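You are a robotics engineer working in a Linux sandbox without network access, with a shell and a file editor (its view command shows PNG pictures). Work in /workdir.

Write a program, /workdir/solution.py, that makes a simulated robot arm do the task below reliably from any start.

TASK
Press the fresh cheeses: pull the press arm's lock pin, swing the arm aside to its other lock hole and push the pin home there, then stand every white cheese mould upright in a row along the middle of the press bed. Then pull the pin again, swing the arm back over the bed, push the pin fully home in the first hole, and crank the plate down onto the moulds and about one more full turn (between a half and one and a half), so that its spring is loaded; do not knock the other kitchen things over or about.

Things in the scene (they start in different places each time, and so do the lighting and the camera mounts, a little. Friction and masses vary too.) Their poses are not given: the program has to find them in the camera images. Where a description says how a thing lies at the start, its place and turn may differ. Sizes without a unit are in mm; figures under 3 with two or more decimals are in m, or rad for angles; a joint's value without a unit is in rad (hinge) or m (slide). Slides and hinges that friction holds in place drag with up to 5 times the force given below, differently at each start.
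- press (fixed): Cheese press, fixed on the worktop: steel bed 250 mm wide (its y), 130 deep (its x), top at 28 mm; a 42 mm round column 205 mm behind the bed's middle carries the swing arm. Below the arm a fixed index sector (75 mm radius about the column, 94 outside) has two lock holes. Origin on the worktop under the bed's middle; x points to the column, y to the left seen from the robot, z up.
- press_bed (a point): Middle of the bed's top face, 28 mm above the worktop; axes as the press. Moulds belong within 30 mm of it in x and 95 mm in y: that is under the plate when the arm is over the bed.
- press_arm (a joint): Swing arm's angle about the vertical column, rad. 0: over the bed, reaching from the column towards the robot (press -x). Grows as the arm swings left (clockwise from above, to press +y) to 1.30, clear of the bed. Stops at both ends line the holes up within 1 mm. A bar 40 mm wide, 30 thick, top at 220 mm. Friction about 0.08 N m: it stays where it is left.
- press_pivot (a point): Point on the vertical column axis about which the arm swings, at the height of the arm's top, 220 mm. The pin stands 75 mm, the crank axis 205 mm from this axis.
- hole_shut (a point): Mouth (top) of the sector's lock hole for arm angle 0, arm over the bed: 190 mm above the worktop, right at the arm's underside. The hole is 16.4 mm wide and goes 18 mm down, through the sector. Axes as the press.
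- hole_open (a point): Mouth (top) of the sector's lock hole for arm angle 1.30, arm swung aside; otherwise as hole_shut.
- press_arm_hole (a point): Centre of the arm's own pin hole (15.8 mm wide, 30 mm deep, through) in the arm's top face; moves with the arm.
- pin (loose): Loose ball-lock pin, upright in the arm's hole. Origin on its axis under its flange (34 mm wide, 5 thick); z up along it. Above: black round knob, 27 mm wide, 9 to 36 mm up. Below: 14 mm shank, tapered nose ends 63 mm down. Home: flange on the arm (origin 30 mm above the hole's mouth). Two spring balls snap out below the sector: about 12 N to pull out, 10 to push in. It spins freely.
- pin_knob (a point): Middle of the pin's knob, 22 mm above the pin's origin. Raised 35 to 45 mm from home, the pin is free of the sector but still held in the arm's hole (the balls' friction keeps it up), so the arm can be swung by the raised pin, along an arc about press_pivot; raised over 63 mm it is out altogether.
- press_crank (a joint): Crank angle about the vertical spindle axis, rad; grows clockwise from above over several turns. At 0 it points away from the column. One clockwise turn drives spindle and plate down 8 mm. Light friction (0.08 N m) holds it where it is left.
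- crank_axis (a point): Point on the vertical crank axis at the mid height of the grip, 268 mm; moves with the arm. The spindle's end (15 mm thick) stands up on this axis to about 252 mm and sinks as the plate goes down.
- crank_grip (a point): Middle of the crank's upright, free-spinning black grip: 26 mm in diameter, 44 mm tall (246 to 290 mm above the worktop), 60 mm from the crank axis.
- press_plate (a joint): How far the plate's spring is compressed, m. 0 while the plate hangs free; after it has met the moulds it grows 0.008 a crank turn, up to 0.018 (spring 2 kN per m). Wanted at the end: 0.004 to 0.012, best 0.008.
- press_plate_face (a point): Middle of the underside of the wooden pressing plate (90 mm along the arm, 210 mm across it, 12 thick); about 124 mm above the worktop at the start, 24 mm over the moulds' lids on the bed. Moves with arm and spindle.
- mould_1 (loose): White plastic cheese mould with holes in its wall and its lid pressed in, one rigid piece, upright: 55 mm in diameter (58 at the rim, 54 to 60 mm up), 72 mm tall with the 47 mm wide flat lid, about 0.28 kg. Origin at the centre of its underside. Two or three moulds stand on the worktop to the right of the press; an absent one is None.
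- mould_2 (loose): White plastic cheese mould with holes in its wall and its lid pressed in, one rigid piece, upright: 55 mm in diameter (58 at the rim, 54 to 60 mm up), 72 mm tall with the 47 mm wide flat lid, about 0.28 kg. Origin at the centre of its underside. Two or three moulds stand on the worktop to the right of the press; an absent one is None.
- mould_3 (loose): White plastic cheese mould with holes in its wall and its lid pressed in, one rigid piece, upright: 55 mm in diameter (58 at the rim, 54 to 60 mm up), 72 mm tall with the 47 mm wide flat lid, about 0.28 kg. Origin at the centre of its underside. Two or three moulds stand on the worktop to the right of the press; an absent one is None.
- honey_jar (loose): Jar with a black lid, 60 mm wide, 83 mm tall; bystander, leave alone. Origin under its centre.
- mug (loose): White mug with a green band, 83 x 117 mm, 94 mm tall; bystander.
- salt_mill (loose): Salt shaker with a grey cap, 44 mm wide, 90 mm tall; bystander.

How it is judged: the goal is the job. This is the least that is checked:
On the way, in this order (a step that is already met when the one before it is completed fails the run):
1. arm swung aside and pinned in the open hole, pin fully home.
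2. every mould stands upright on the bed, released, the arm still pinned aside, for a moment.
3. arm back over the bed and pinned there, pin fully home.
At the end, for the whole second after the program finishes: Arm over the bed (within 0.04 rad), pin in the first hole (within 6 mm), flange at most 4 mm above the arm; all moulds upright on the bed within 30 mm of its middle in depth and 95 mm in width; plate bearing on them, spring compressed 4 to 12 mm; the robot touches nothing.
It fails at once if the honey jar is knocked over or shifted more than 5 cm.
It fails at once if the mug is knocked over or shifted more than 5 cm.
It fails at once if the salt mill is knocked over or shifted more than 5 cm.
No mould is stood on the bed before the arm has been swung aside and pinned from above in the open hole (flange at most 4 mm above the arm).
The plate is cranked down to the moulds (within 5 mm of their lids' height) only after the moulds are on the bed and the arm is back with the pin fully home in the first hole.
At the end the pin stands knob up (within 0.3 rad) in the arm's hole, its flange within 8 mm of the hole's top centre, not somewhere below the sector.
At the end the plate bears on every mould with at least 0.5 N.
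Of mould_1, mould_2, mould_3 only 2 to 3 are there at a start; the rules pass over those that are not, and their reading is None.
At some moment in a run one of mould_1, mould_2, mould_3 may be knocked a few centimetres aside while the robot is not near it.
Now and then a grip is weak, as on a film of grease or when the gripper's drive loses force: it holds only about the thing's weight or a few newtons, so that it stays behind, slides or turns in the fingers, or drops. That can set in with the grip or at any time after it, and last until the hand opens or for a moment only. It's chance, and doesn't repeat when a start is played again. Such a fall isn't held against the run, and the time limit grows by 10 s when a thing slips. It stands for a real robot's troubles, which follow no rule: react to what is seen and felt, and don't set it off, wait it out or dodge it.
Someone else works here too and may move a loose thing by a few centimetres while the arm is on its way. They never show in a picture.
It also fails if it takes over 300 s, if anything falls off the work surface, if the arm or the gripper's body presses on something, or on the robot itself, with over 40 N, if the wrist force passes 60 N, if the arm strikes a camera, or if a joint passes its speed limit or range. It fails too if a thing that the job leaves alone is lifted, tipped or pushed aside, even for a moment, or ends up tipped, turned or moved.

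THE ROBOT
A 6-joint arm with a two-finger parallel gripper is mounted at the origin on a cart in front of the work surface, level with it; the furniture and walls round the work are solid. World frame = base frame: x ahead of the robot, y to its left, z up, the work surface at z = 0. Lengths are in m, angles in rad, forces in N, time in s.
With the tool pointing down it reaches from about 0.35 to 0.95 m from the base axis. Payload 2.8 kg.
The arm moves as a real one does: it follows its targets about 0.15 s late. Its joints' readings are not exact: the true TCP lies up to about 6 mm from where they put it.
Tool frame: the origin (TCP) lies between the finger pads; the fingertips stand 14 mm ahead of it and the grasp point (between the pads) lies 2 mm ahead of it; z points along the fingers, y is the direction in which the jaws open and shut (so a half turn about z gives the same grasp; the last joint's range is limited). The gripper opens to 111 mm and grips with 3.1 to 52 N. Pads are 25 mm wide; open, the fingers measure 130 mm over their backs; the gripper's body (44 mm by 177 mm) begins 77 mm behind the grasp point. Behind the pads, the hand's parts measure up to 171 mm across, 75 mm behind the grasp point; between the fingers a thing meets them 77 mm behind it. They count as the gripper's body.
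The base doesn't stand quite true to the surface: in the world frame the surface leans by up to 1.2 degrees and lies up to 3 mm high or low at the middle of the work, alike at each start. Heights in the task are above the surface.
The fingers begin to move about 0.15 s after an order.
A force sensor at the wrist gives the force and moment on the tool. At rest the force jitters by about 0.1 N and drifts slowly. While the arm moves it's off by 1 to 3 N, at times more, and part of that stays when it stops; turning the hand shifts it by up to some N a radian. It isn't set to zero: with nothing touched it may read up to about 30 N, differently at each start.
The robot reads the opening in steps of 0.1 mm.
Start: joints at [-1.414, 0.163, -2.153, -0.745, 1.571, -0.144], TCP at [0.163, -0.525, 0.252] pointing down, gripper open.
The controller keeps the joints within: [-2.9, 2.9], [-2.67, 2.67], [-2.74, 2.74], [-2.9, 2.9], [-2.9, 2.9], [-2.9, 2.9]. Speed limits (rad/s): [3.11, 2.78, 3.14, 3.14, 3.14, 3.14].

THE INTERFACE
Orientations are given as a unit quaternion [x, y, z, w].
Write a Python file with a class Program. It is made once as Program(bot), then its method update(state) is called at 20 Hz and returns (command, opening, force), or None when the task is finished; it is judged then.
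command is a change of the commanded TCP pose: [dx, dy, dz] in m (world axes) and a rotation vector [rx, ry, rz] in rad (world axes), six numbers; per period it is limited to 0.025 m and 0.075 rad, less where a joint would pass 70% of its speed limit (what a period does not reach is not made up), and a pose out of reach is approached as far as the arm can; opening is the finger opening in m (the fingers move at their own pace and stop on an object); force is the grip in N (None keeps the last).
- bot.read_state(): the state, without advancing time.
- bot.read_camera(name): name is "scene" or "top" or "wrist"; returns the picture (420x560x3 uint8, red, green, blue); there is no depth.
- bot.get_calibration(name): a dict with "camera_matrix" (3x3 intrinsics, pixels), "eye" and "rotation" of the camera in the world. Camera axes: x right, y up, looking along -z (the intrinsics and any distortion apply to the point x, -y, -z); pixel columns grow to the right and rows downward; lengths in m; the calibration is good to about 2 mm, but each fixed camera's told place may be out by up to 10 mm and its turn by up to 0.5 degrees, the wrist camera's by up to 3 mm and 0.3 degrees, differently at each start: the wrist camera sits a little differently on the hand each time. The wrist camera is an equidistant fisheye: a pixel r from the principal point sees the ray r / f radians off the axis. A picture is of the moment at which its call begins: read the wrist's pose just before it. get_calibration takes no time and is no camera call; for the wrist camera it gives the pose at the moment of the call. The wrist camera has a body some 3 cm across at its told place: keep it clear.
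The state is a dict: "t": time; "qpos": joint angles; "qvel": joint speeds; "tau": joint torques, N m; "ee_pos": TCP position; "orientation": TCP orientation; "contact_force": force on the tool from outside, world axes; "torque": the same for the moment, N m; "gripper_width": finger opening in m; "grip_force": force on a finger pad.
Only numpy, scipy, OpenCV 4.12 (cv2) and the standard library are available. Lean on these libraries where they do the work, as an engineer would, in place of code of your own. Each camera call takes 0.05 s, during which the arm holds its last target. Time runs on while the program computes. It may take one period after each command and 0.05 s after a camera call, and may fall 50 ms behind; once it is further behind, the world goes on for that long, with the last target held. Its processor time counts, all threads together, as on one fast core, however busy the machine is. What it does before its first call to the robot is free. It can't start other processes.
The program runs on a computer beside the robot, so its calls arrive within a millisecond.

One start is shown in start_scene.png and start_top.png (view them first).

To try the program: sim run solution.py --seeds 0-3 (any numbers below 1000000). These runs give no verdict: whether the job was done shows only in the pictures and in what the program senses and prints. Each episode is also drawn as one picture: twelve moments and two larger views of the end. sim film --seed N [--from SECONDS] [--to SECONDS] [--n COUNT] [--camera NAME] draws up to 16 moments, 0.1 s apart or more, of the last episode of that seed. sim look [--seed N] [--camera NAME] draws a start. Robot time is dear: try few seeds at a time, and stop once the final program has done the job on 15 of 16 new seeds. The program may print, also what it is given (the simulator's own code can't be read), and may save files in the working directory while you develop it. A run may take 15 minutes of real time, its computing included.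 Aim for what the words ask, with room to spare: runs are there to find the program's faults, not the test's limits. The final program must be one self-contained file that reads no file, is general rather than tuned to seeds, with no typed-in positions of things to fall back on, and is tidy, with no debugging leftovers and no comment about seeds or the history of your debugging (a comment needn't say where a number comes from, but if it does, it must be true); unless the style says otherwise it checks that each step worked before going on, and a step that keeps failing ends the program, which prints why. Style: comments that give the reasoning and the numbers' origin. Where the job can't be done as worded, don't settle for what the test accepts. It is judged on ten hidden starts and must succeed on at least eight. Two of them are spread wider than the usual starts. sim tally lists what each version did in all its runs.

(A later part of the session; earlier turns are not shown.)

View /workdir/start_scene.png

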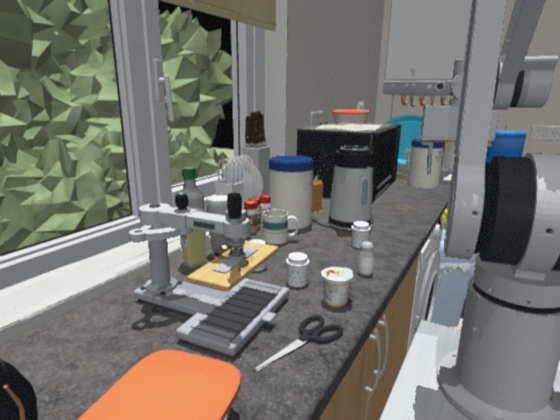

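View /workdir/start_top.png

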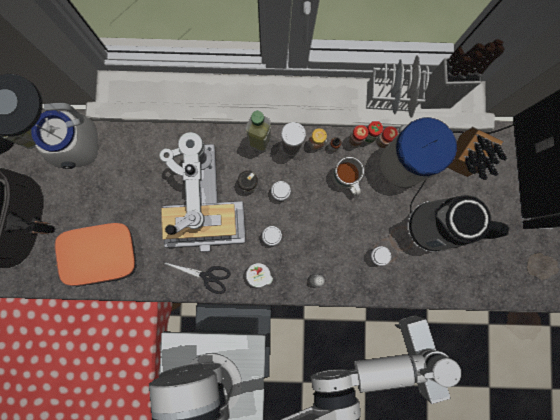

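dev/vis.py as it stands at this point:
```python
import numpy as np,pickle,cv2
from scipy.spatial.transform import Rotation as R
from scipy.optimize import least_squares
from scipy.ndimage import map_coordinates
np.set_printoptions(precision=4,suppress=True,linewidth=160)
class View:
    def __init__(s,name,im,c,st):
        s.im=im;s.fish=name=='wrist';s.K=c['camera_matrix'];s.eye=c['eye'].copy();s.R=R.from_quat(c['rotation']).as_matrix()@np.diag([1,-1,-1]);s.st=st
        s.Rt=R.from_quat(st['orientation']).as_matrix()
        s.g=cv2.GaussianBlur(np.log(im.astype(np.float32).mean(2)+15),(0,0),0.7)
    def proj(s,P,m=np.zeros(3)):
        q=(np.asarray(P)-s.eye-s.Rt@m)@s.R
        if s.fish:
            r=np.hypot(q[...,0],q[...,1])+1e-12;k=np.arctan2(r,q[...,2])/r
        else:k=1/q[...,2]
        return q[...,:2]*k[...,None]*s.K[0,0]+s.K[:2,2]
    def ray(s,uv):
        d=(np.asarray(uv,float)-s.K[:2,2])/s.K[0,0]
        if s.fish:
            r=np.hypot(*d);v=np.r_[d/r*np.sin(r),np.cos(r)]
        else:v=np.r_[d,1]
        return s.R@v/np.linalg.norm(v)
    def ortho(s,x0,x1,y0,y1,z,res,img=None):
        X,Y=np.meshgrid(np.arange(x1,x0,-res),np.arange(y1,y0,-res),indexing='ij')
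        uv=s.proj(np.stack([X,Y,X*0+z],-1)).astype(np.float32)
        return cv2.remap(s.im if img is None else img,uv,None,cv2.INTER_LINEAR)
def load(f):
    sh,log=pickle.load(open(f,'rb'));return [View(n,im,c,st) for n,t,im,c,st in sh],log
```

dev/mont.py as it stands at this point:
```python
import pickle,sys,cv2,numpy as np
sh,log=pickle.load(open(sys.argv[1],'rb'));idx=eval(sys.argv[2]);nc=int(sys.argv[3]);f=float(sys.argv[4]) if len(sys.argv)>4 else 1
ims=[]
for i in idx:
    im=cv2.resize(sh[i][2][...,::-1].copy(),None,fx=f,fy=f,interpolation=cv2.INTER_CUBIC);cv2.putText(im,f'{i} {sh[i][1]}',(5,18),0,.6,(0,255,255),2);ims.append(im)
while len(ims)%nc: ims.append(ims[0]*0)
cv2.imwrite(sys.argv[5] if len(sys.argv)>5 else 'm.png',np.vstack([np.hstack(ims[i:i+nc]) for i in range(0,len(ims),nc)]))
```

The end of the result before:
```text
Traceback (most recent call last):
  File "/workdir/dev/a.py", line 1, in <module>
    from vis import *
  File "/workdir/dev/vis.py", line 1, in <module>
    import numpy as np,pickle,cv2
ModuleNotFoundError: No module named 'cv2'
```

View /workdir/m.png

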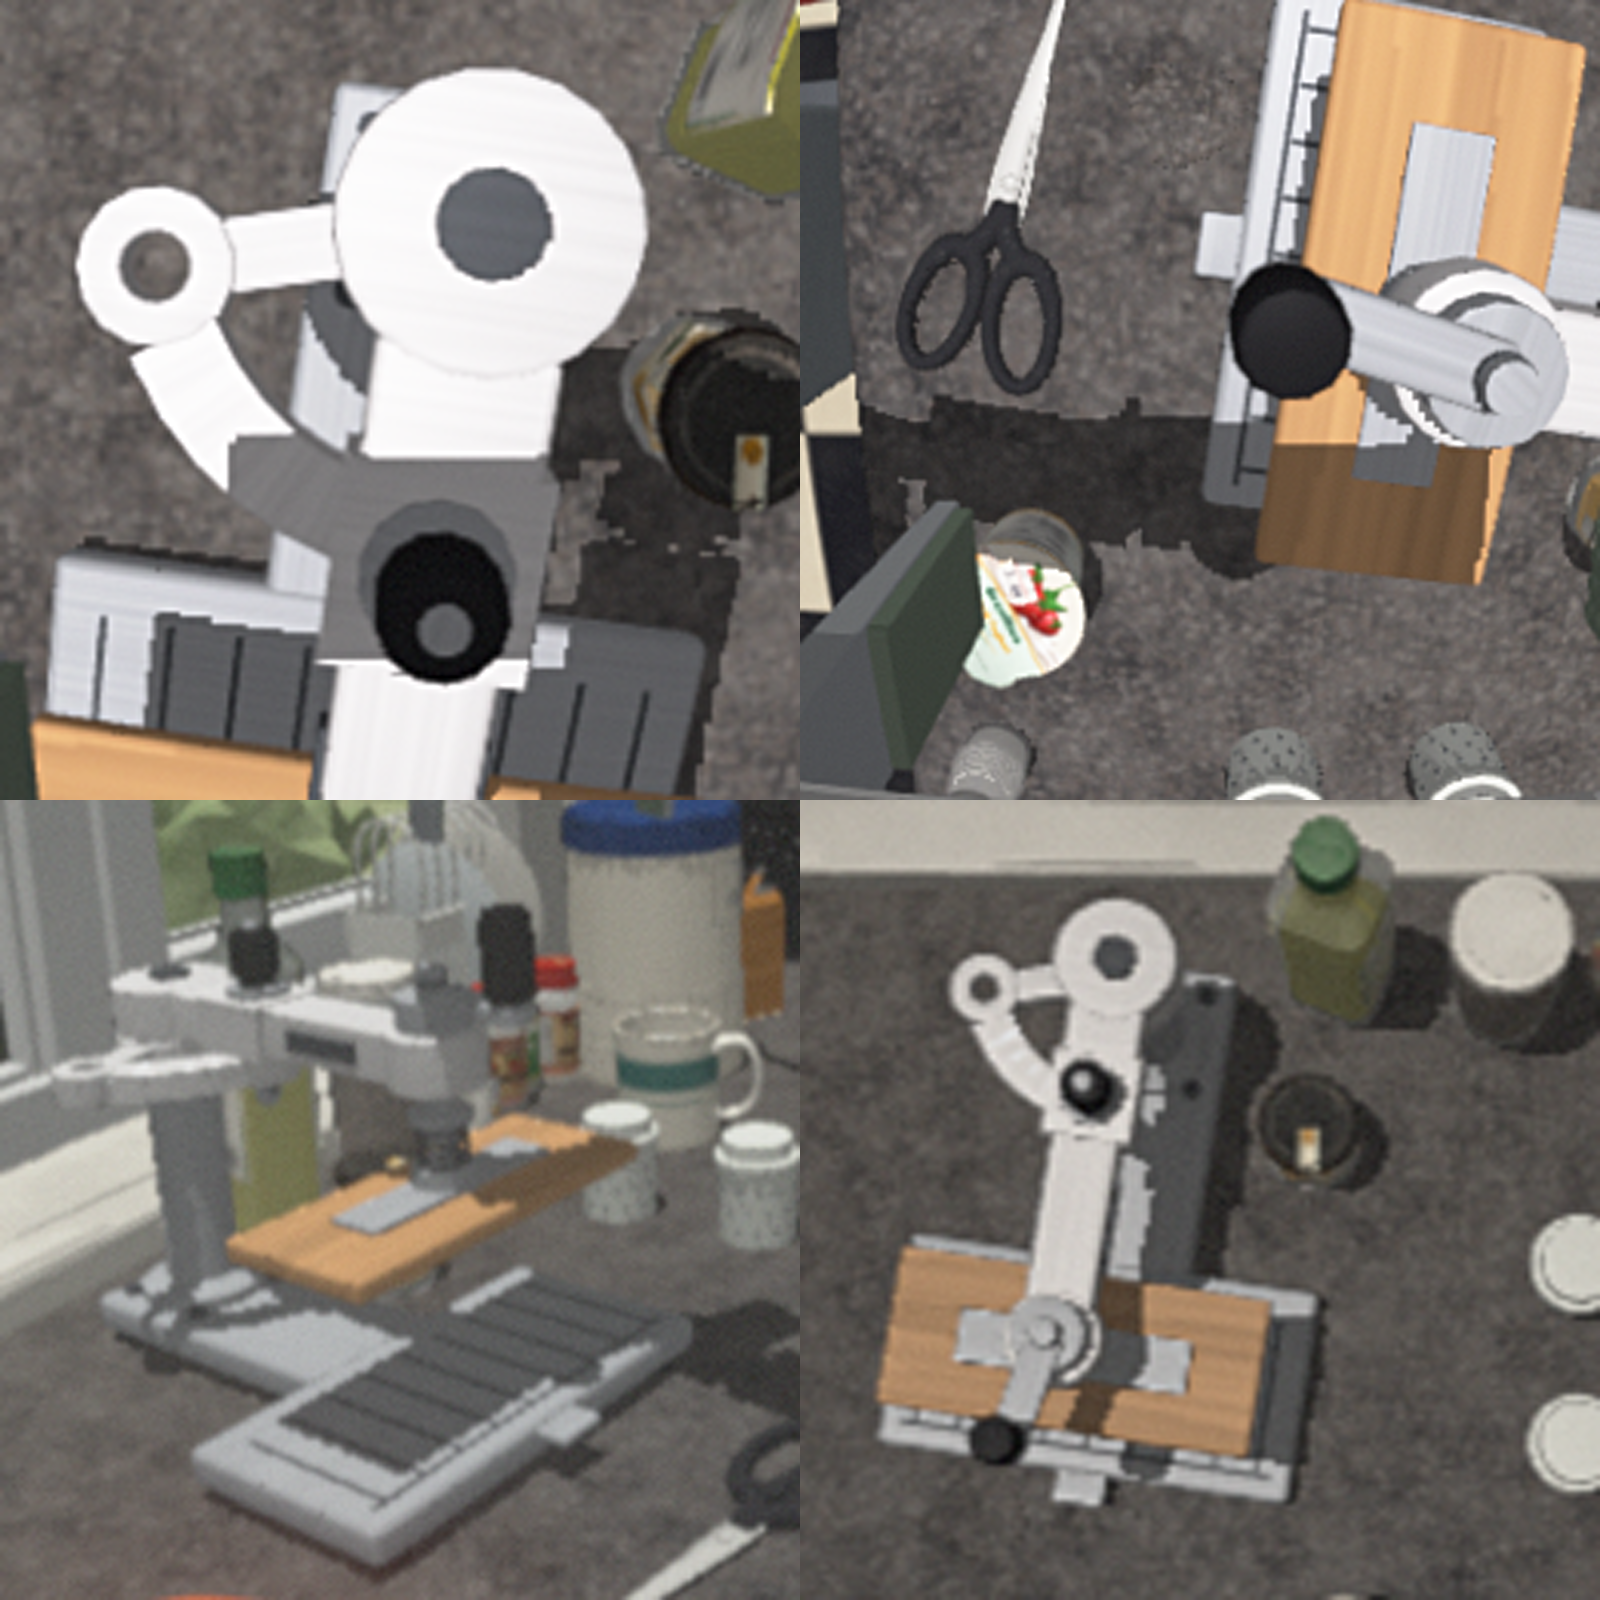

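```bash
cd /workdir; python3 dev/a.py
```

View /workdir/m.png

```text
[ 0.7092 -0.0177  0.222   0.012   0.7091 -0.017   0.22    0.032   0.6995  0.0548  0.19    0.019   0.6382 -0.0069  0.258   0.005   0.4539  0.0335  0.29
  0.013   0.      0.    ]
[[ 0.7107 -0.016   0.2126  0.0117]
 [ 0.7106 -0.0158  0.2106  0.0323]
 [ 0.7006  0.0591  0.181   0.0186]
 [ 0.6374 -0.005   0.2511  0.0051]
 [ 0.4522  0.0327  0.2834  0.012 ]] [ 0.0016 -0.0019]
[[ 0.2489  0.2569  0.2503  0.2418 -1.    ]
 [ 0.2484  0.2391  0.245   0.2523 -1.    ]
 [ 0.2514  0.25    0.2507  0.2508  0.7886]
 [ 0.2488  0.2415  0.2395  0.25   -1.    ]
 [ 0.2571  0.257   0.2506  0.2474  0.6216]
 [ 0.2565  0.2528  0.2555  0.2369  0.4131]
 [ 0.2441  0.2501  0.248   0.2485  0.6605]
 [ 0.4978  0.7515  0.262   1.0008  1.2223]]
[np.float64(0.0), np.float64(0.00028111634537460336), np.float64(0.07577918621734114), np.float64(0.07407668777846349), np.float64(0.2631007149973254)] [np.float64(0.0), np.float64(-0.9623201048312642), np.float64(-1.4366107130539363), np.float64(-0.1482275797287662), np.float64(-0.18624304347622328)]
```

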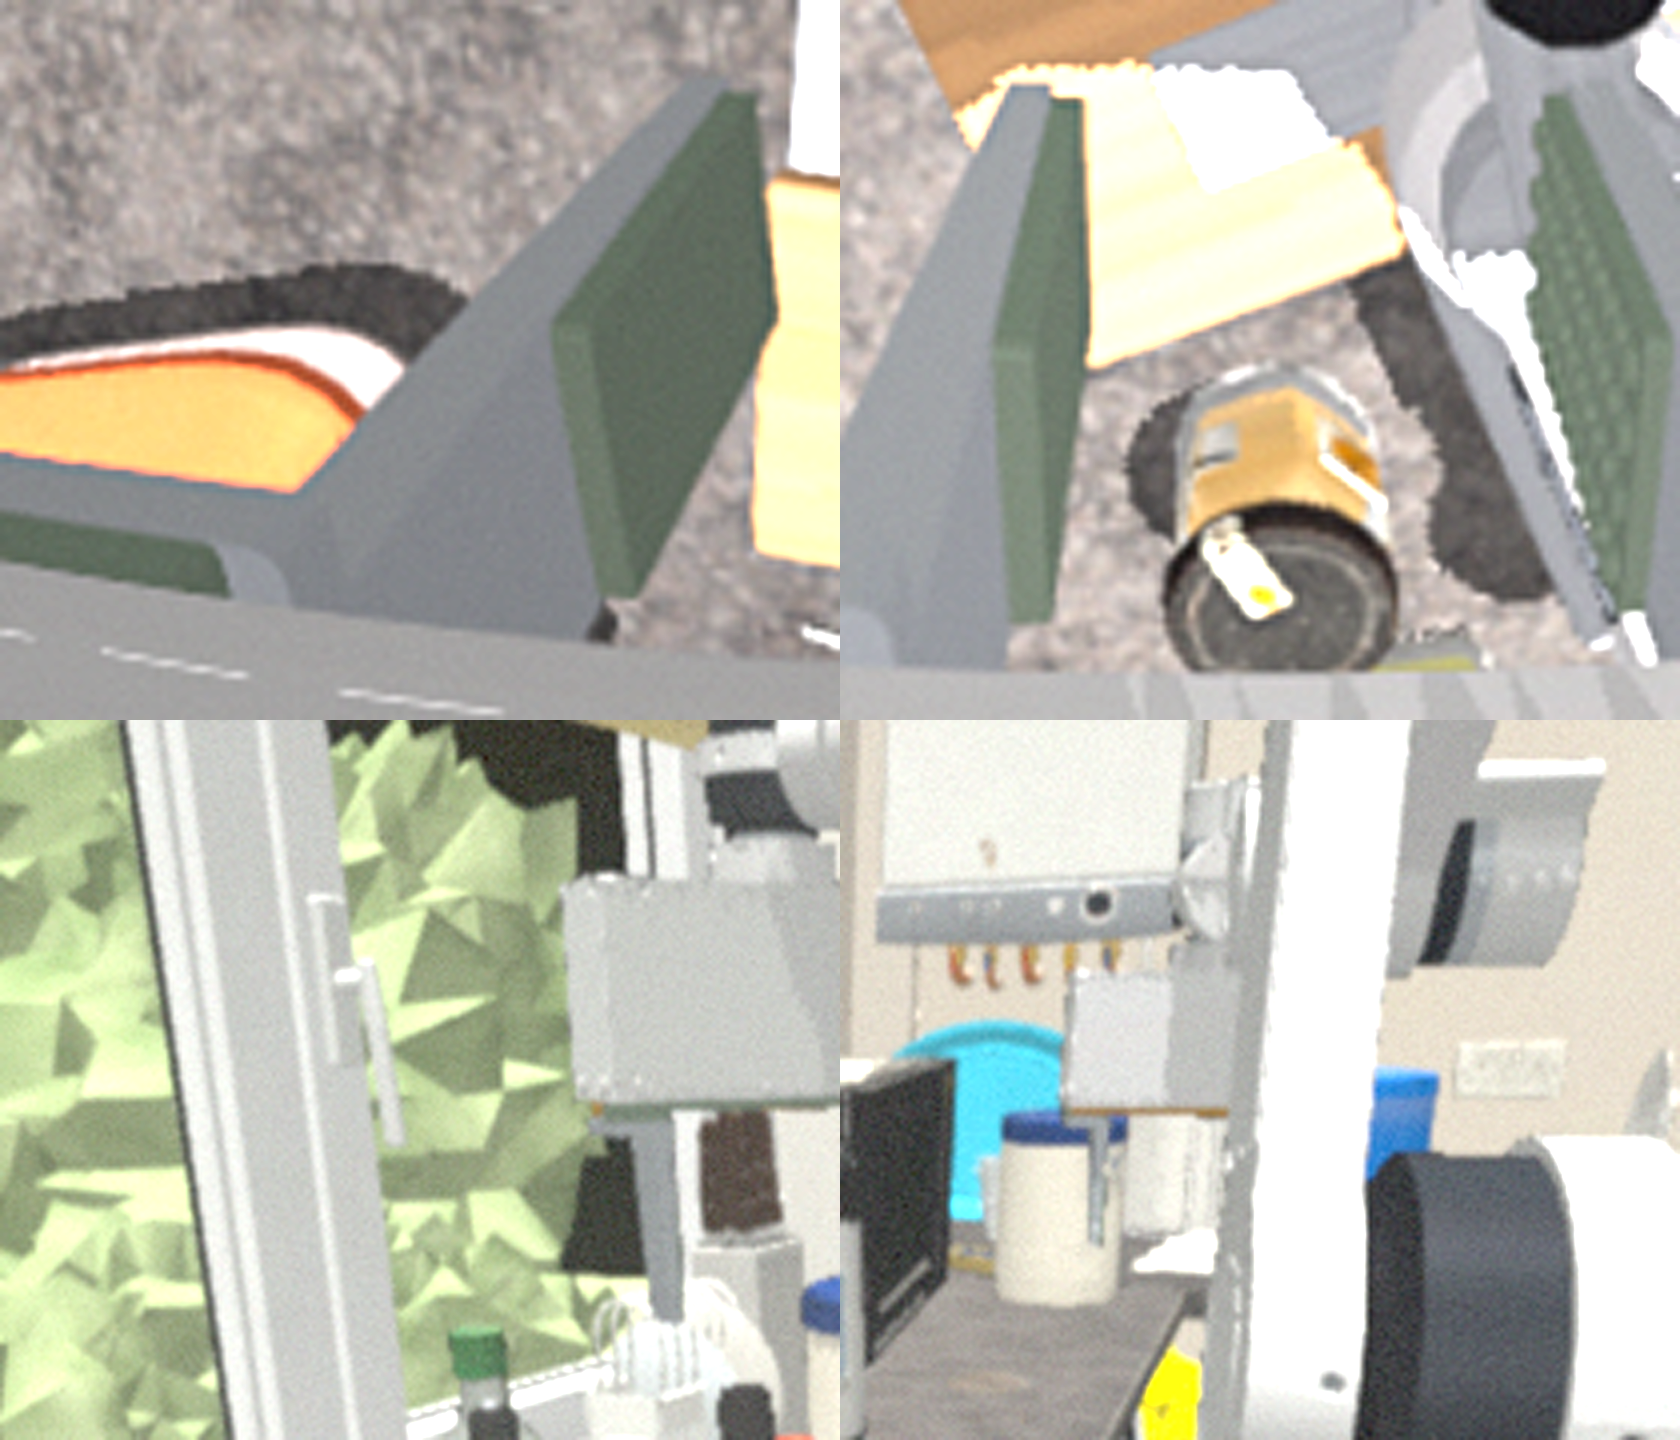

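```bash
cd /workdir; cat > dev/b.py <<'E'
from vis import *
V,log=load('data/p1.pkl')
v=V[7]
e=v.Rt.T@(v.eye-v.st['ee_pos'])+[.0016,-.0019,0]
for uv in [(185.8,245.8),(189.2,283.3),(158.3,284.2),(165.3,329.5)]:
    r=v.Rt.T@v.ray(np.array(uv)-.5);print(e+r*(-.0555-e[1])/r[1])
def hp(v):
    g=np.log(v.im.astype(np.float32).mean(2)+10);return g
def ncc(a,b,s=2.5):
    B=lambda x:cv2.GaussianBlur(x,(0,0),s)
    return B(a*b)/np.sqrt(B(a*a)*B(b*b)+1e-10)
out=[]
for i,j in [(3,5),(5,6),(3,4)]:
    best=None;L=[]
    for z in np.arange(-.018,.012,.003):
        o=[V[k].ortho(.25,.8,-.65,.1,z,.002,hp(V[k])) for k in (i,j)]
        o=[np.clip(cv2.GaussianBlur(x,(0,0),.7)-cv2.GaussianBlur(x,(0,0),2.5),-.06,.06) for x in o]
        L.append(ncc(*o))
    L=np.array(L);print([(l>.8).sum() for l in L])
    out.append(np.hstack([V[i].ortho(.25,.8,-.65,.1,0,.002)[...,::-1],V[j].ortho(.25,.8,-.65,.1,0,.002)[...,::-1],cv2.cvtColor((L.max(0).clip(0,1)**3*255).astype(np.uint8),8),cv2.applyColorMap((L.argmax(0)*25).astype(np.uint8),2)]))
cv2.imwrite('m.png',np.vstack(out))
E
python3 dev/b.py
```

View /workdir/m.png

```text
[ 0.0112 -0.0555  0.0122]
[-0.0112 -0.0555  0.011 ]
[ 0.0113 -0.0555 -0.0335]
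[-0.0112 -0.0555 -0.0347]
[np.int64(19851), np.int64(25337), np.int64(32440), np.int64(36838), np.int64(39448), np.int64(41450), np.int64(42497), np.int64(38482), np.int64(27368), np.int64(17805)]
[np.int64(364), np.int64(451), np.int64(516), np.int64(544), np.int64(761), np.int64(1483), np.int64(2153), np.int64(1978), np.int64(1888), np.int64(1041)]
[np.int64(9718), np.int64(12351), np.int64(15760), np.int64(20469), np.int64(25234), np.int64(25774), np.int64(21924), np.int64(17319), np.int64(13219), np.int64(8348)]
```

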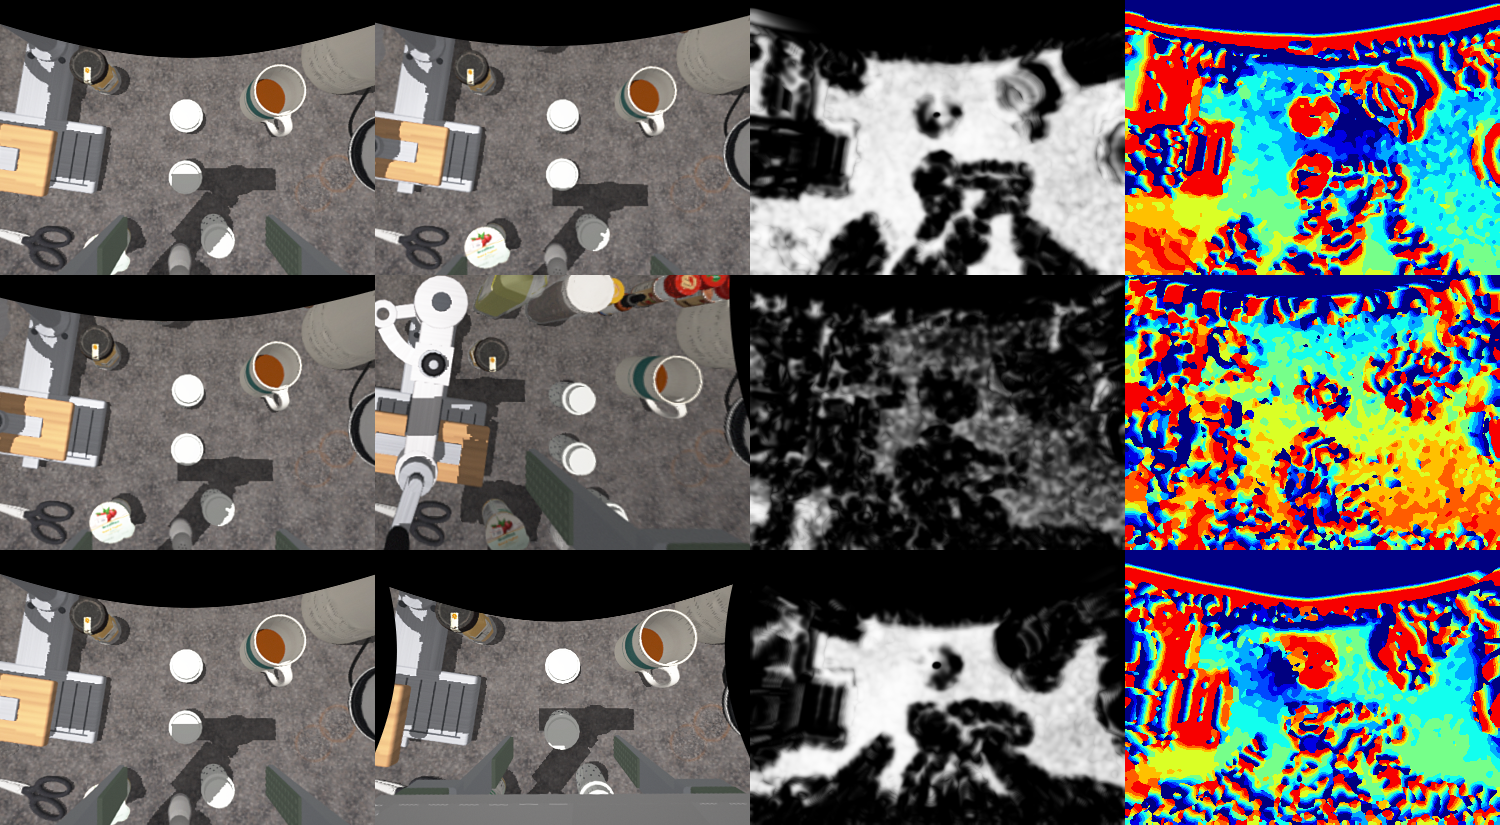

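```bash
cd /workdir; mkdir -p data/top; time (for s in $(seq 0 35); do f=$(sim look --seed $s --camera top | sed 's/picture: //'); cp $f data/top/$s.png; done); python3 -c "
import cv2,numpy as np
c=[cv2.resize(cv2.imread(f'data/top/{i}.png')[100:320,120:470],None,fx=1.1,fy=1.1) for i in range(6,36)]
cv2.imwrite('m.png',np.vstack([np.hstack(c[i:i+5]) for i in range(0,30,5)]))"
```

View /workdir/m.png

```text

real	3m20.148s
user	0m1.710s
sys	0m0.652s
```

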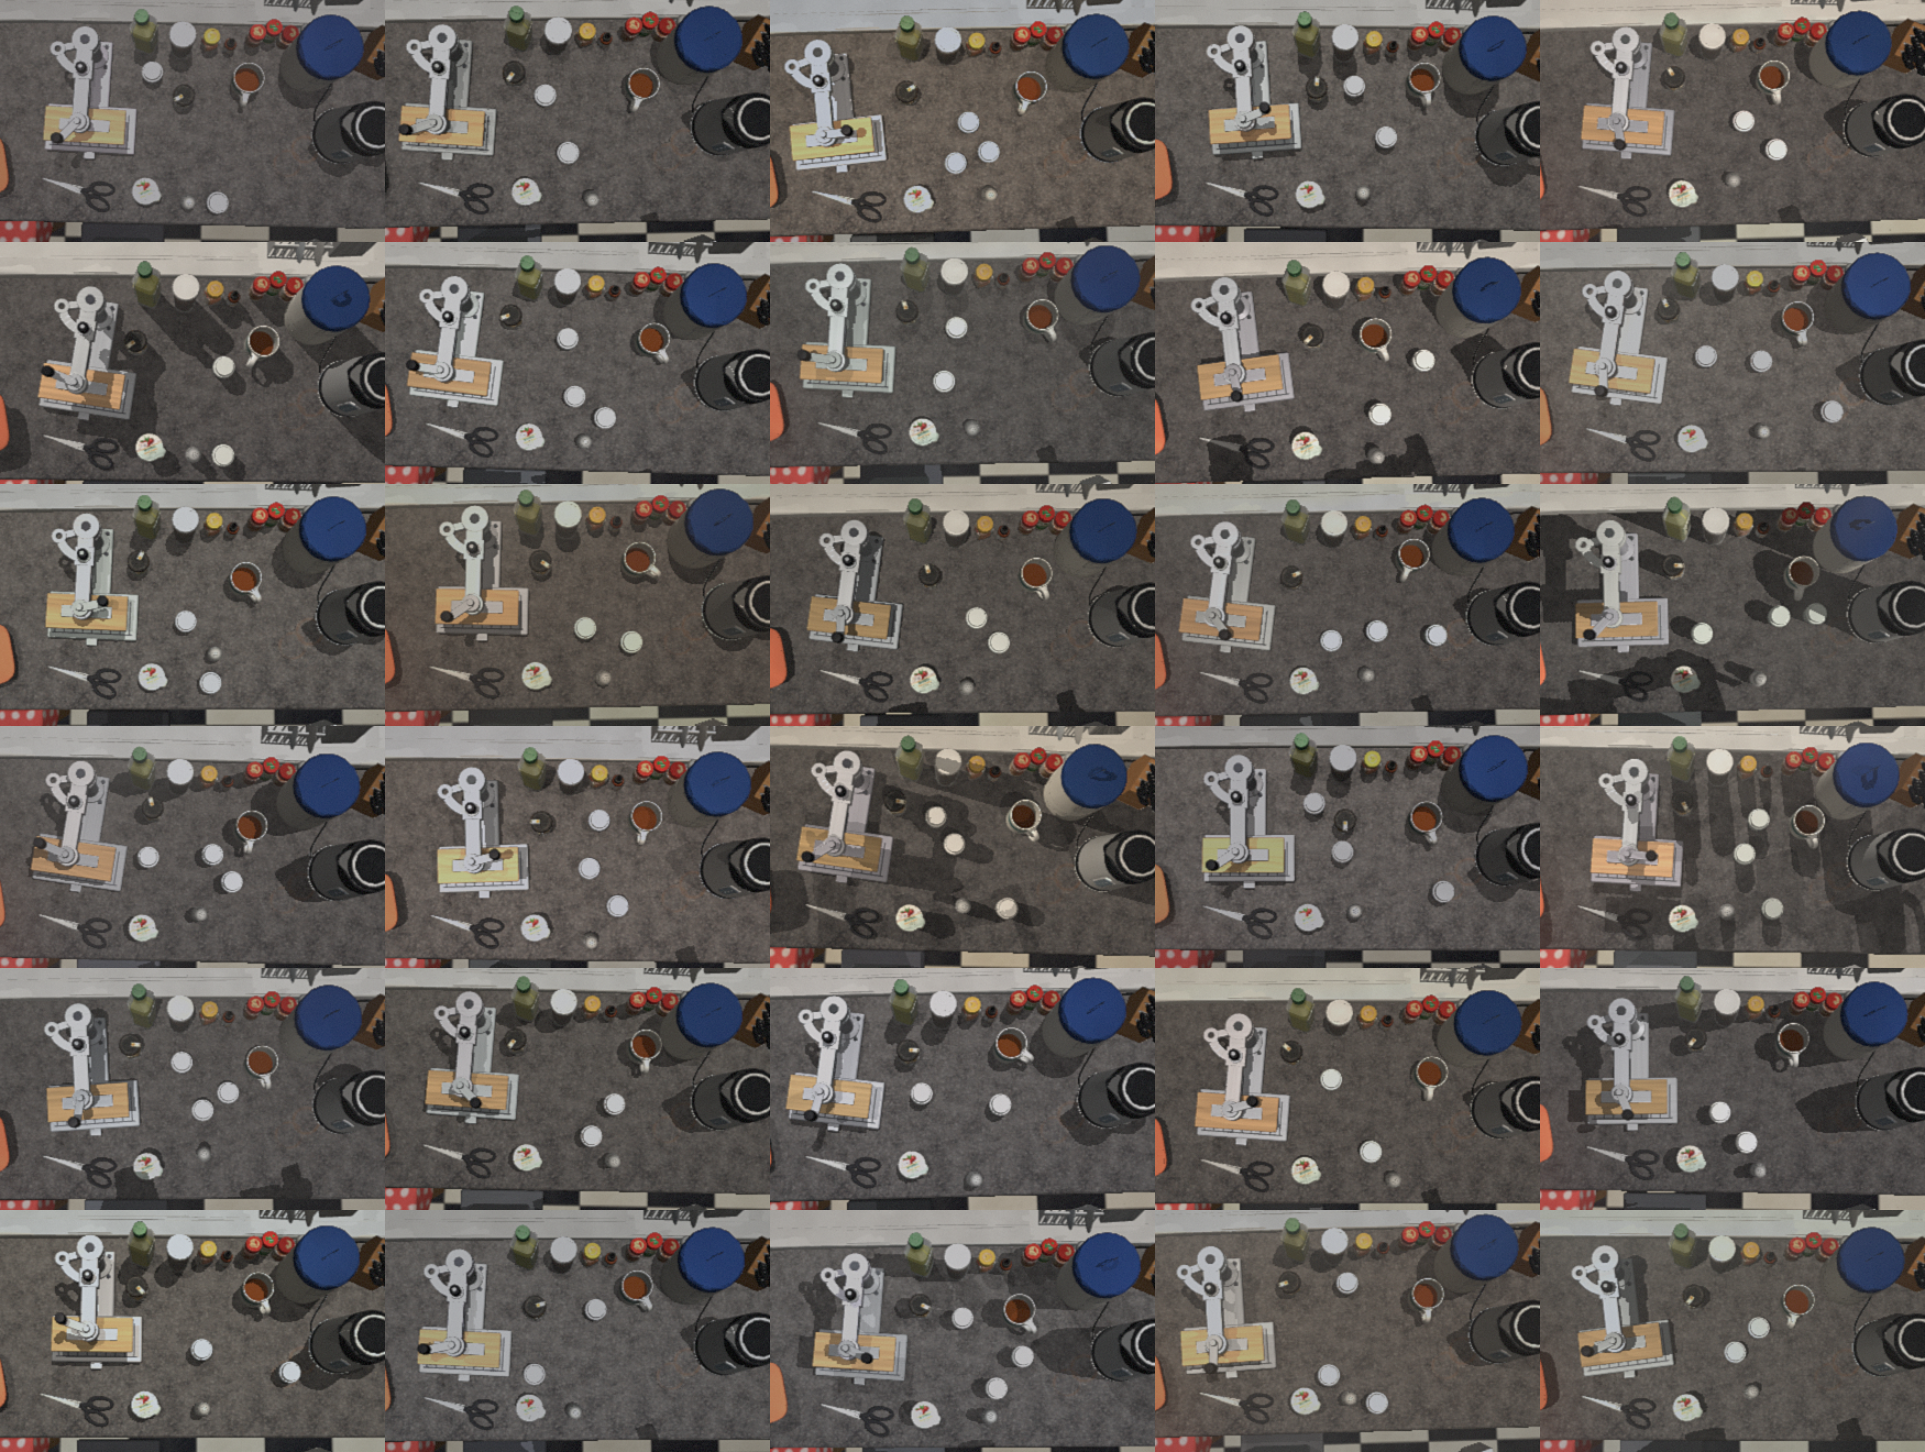

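```bash
cd /workdir; cat dev/base.py > dev/probe2.py; cat >> dev/probe2.py <<'E'
import os,time
class Program(Base):
    def run(s):
        s.out='/workdir/data/p2_%d.pkl'%int(abs(s.bot.get_calibration('top')['eye'][0])*1e5)
        print(s.out)
        s.shot('top');s.shot('scene')
        s.open=0.0
        yield from s.move([0.2,-0.5,0.35])
        for p in [(.38,-.42),(.66,-.42),(.66,-.28),(.52,-.21),(.38,-.28),(.38,-.14),(.38,0),(.52,-.07),(.66,-.14),(.66,0)]:
            yield from s.move([*p,.35],down(-1.57),v=.35); yield from s.wait(.3); s.shot('wrist')
        s.open=0.111
        for p,yaw in [([0.60,0.03,0.33],-1.2),([0.60,0.03,0.33],0),([0.50,0.03,0.33],0),([0.56,0.03,0.33],1.2)]:
            yield from s.move(p,down(yaw)); yield from s.wait(.3); s.shot('wrist')
E
time sim run dev/probe2.py --seeds 6,20,23 | cut -c1-90 | grep -v wrist\ ; ls data
```

```text
seed 6: ran (19.75 s)
  peaks (forces smoothed over 0.04 s; joint_speed as a share of its limit): {'wrist_N': 1.
  printed:
    /workdir/data/p2_40202.pkl
    0 top  0.0 [0. 0. 0.] [-1.4144  0.1631 -2.1538 -0.7445  1.5708 -0.1444] [-4.8916 12.36
    1 scene  0.05 [ 0.  0. -0.] [-1.4144  0.1631 -2.1538 -0.7445  1.5708 -0.1444] [-5.0287
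seed 20: ran (19.75 s)
  peaks (forces smoothed over 0.04 s; joint_speed as a share of its limit): {'wrist_N': 1.
  printed:
    /workdir/data/p2_42611.pkl
    0 top  0.0 [0. 0. 0.] [-1.4144  0.1631 -2.1538 -0.7445  1.5708 -0.1444] [10.343  -2.16
    1 scene  0.05 [-0.  0. -0.] [-1.4144  0.1631 -2.1538 -0.7445  1.5708 -0.1444] [10.2498
seed 23: ran (19.75 s)
  peaks (forces smoothed over 0.04 s; joint_speed as a share of its limit): {'wrist_N': 1.
  printed:
    /workdir/data/p2_40230.pkl
    0 top  0.0 [0. 0. 0.] [-1.4144  0.1631 -2.1538 -0.7445  1.5708 -0.1444] [-12.6496   7.
    1 scene  0.05 [-0. -0.  0.] [-1.4144  0.1631 -2.1538 -0.7445  1.5708 -0.1444] [-12.797
seed 6 drawn, picture: /workdir/pics/film_5_6.png
seed 20 drawn, picture: /workdir/pics/film_5_20.png
seed 23 drawn, picture: /workdir/pics/film_5_23.png
3 run
p0_0.pkl
p1.pkl
p2_40202.pkl
p2_40230.pkl
p2_42611.pkl
top

real	1m12.720s
user	0m0.055s
sys	0m0.015s
```

```bash
cd /workdir; mv data/p2_40202.pkl data/s6.pkl; mv data/p2_42611.pkl data/s20.pkl; mv data/p2_40230.pkl data/s23.pkl; python3 dev/mont.py data/s20.pkl "[2,3,4,5,8,10,12,13,15]" 3 1 a.png;  python3 dev/mont.py data/s6.pkl "[5,10,13]" 3 1 b.png; python3 dev/mont.py data/s23.pkl "[5,10,13]" 3 1 c.png; python3 -c "
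import cv2,numpy as np
cv2.imwrite('m.png',np.vstack([cv2.imread(x+'.png') for x in 'abc']))"
```

View /workdir/m.png

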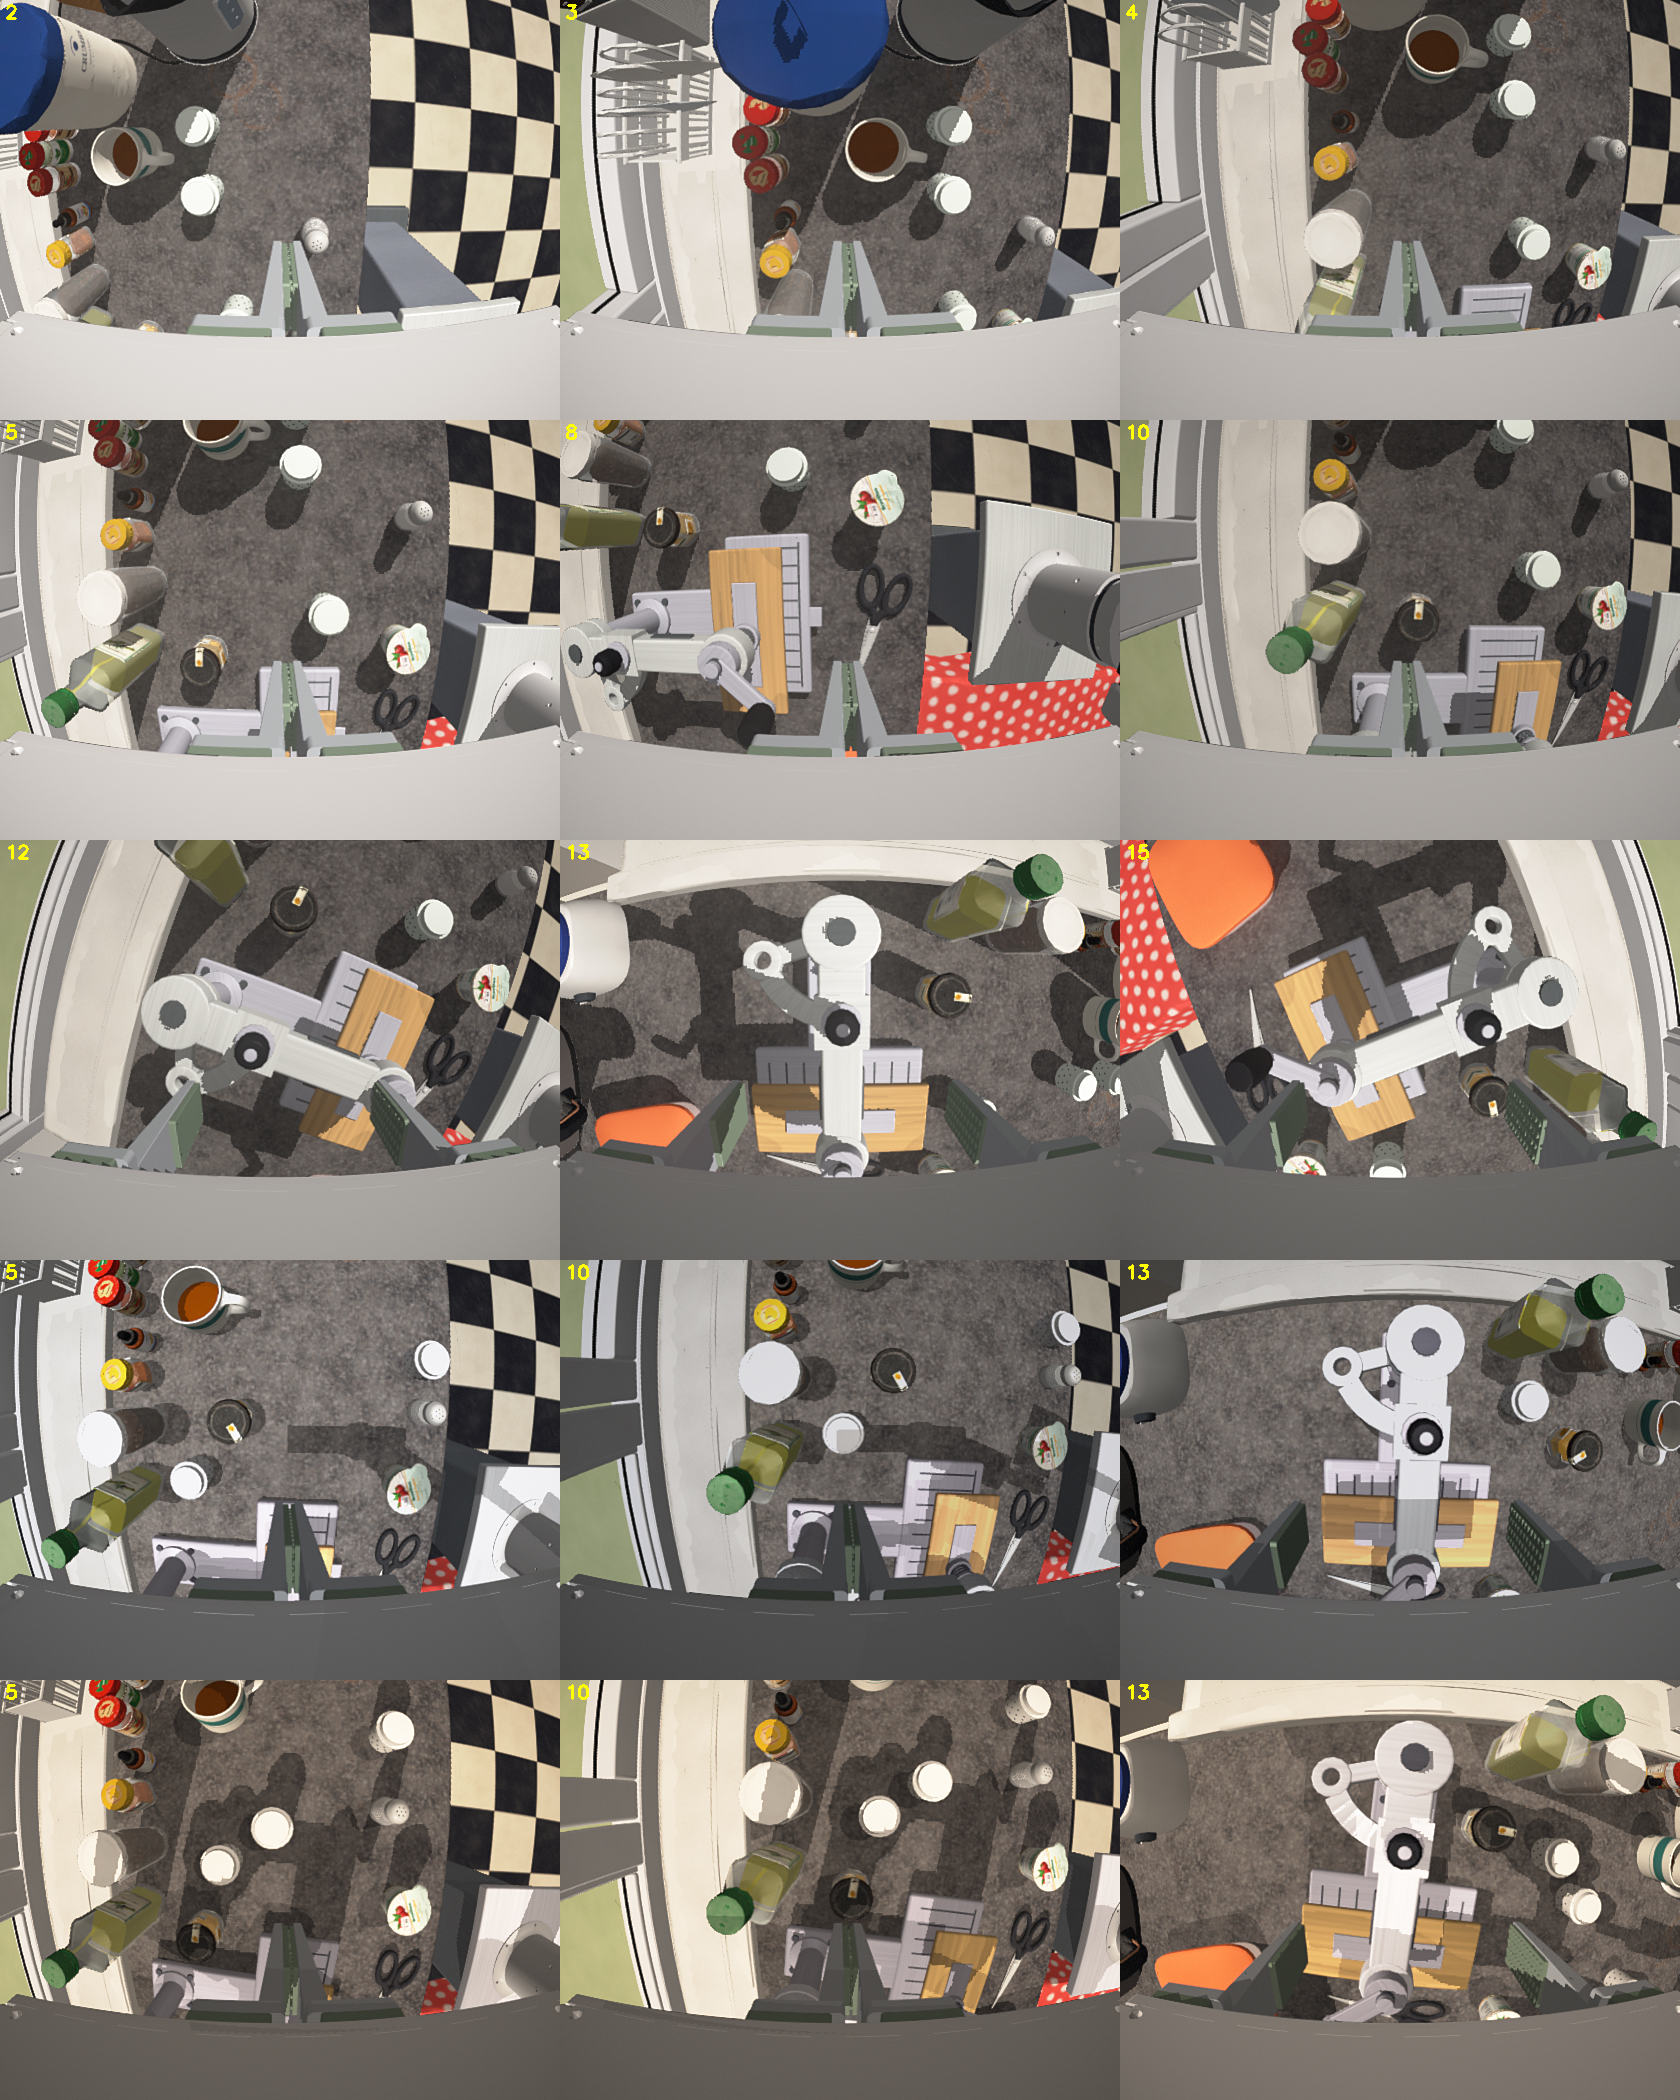

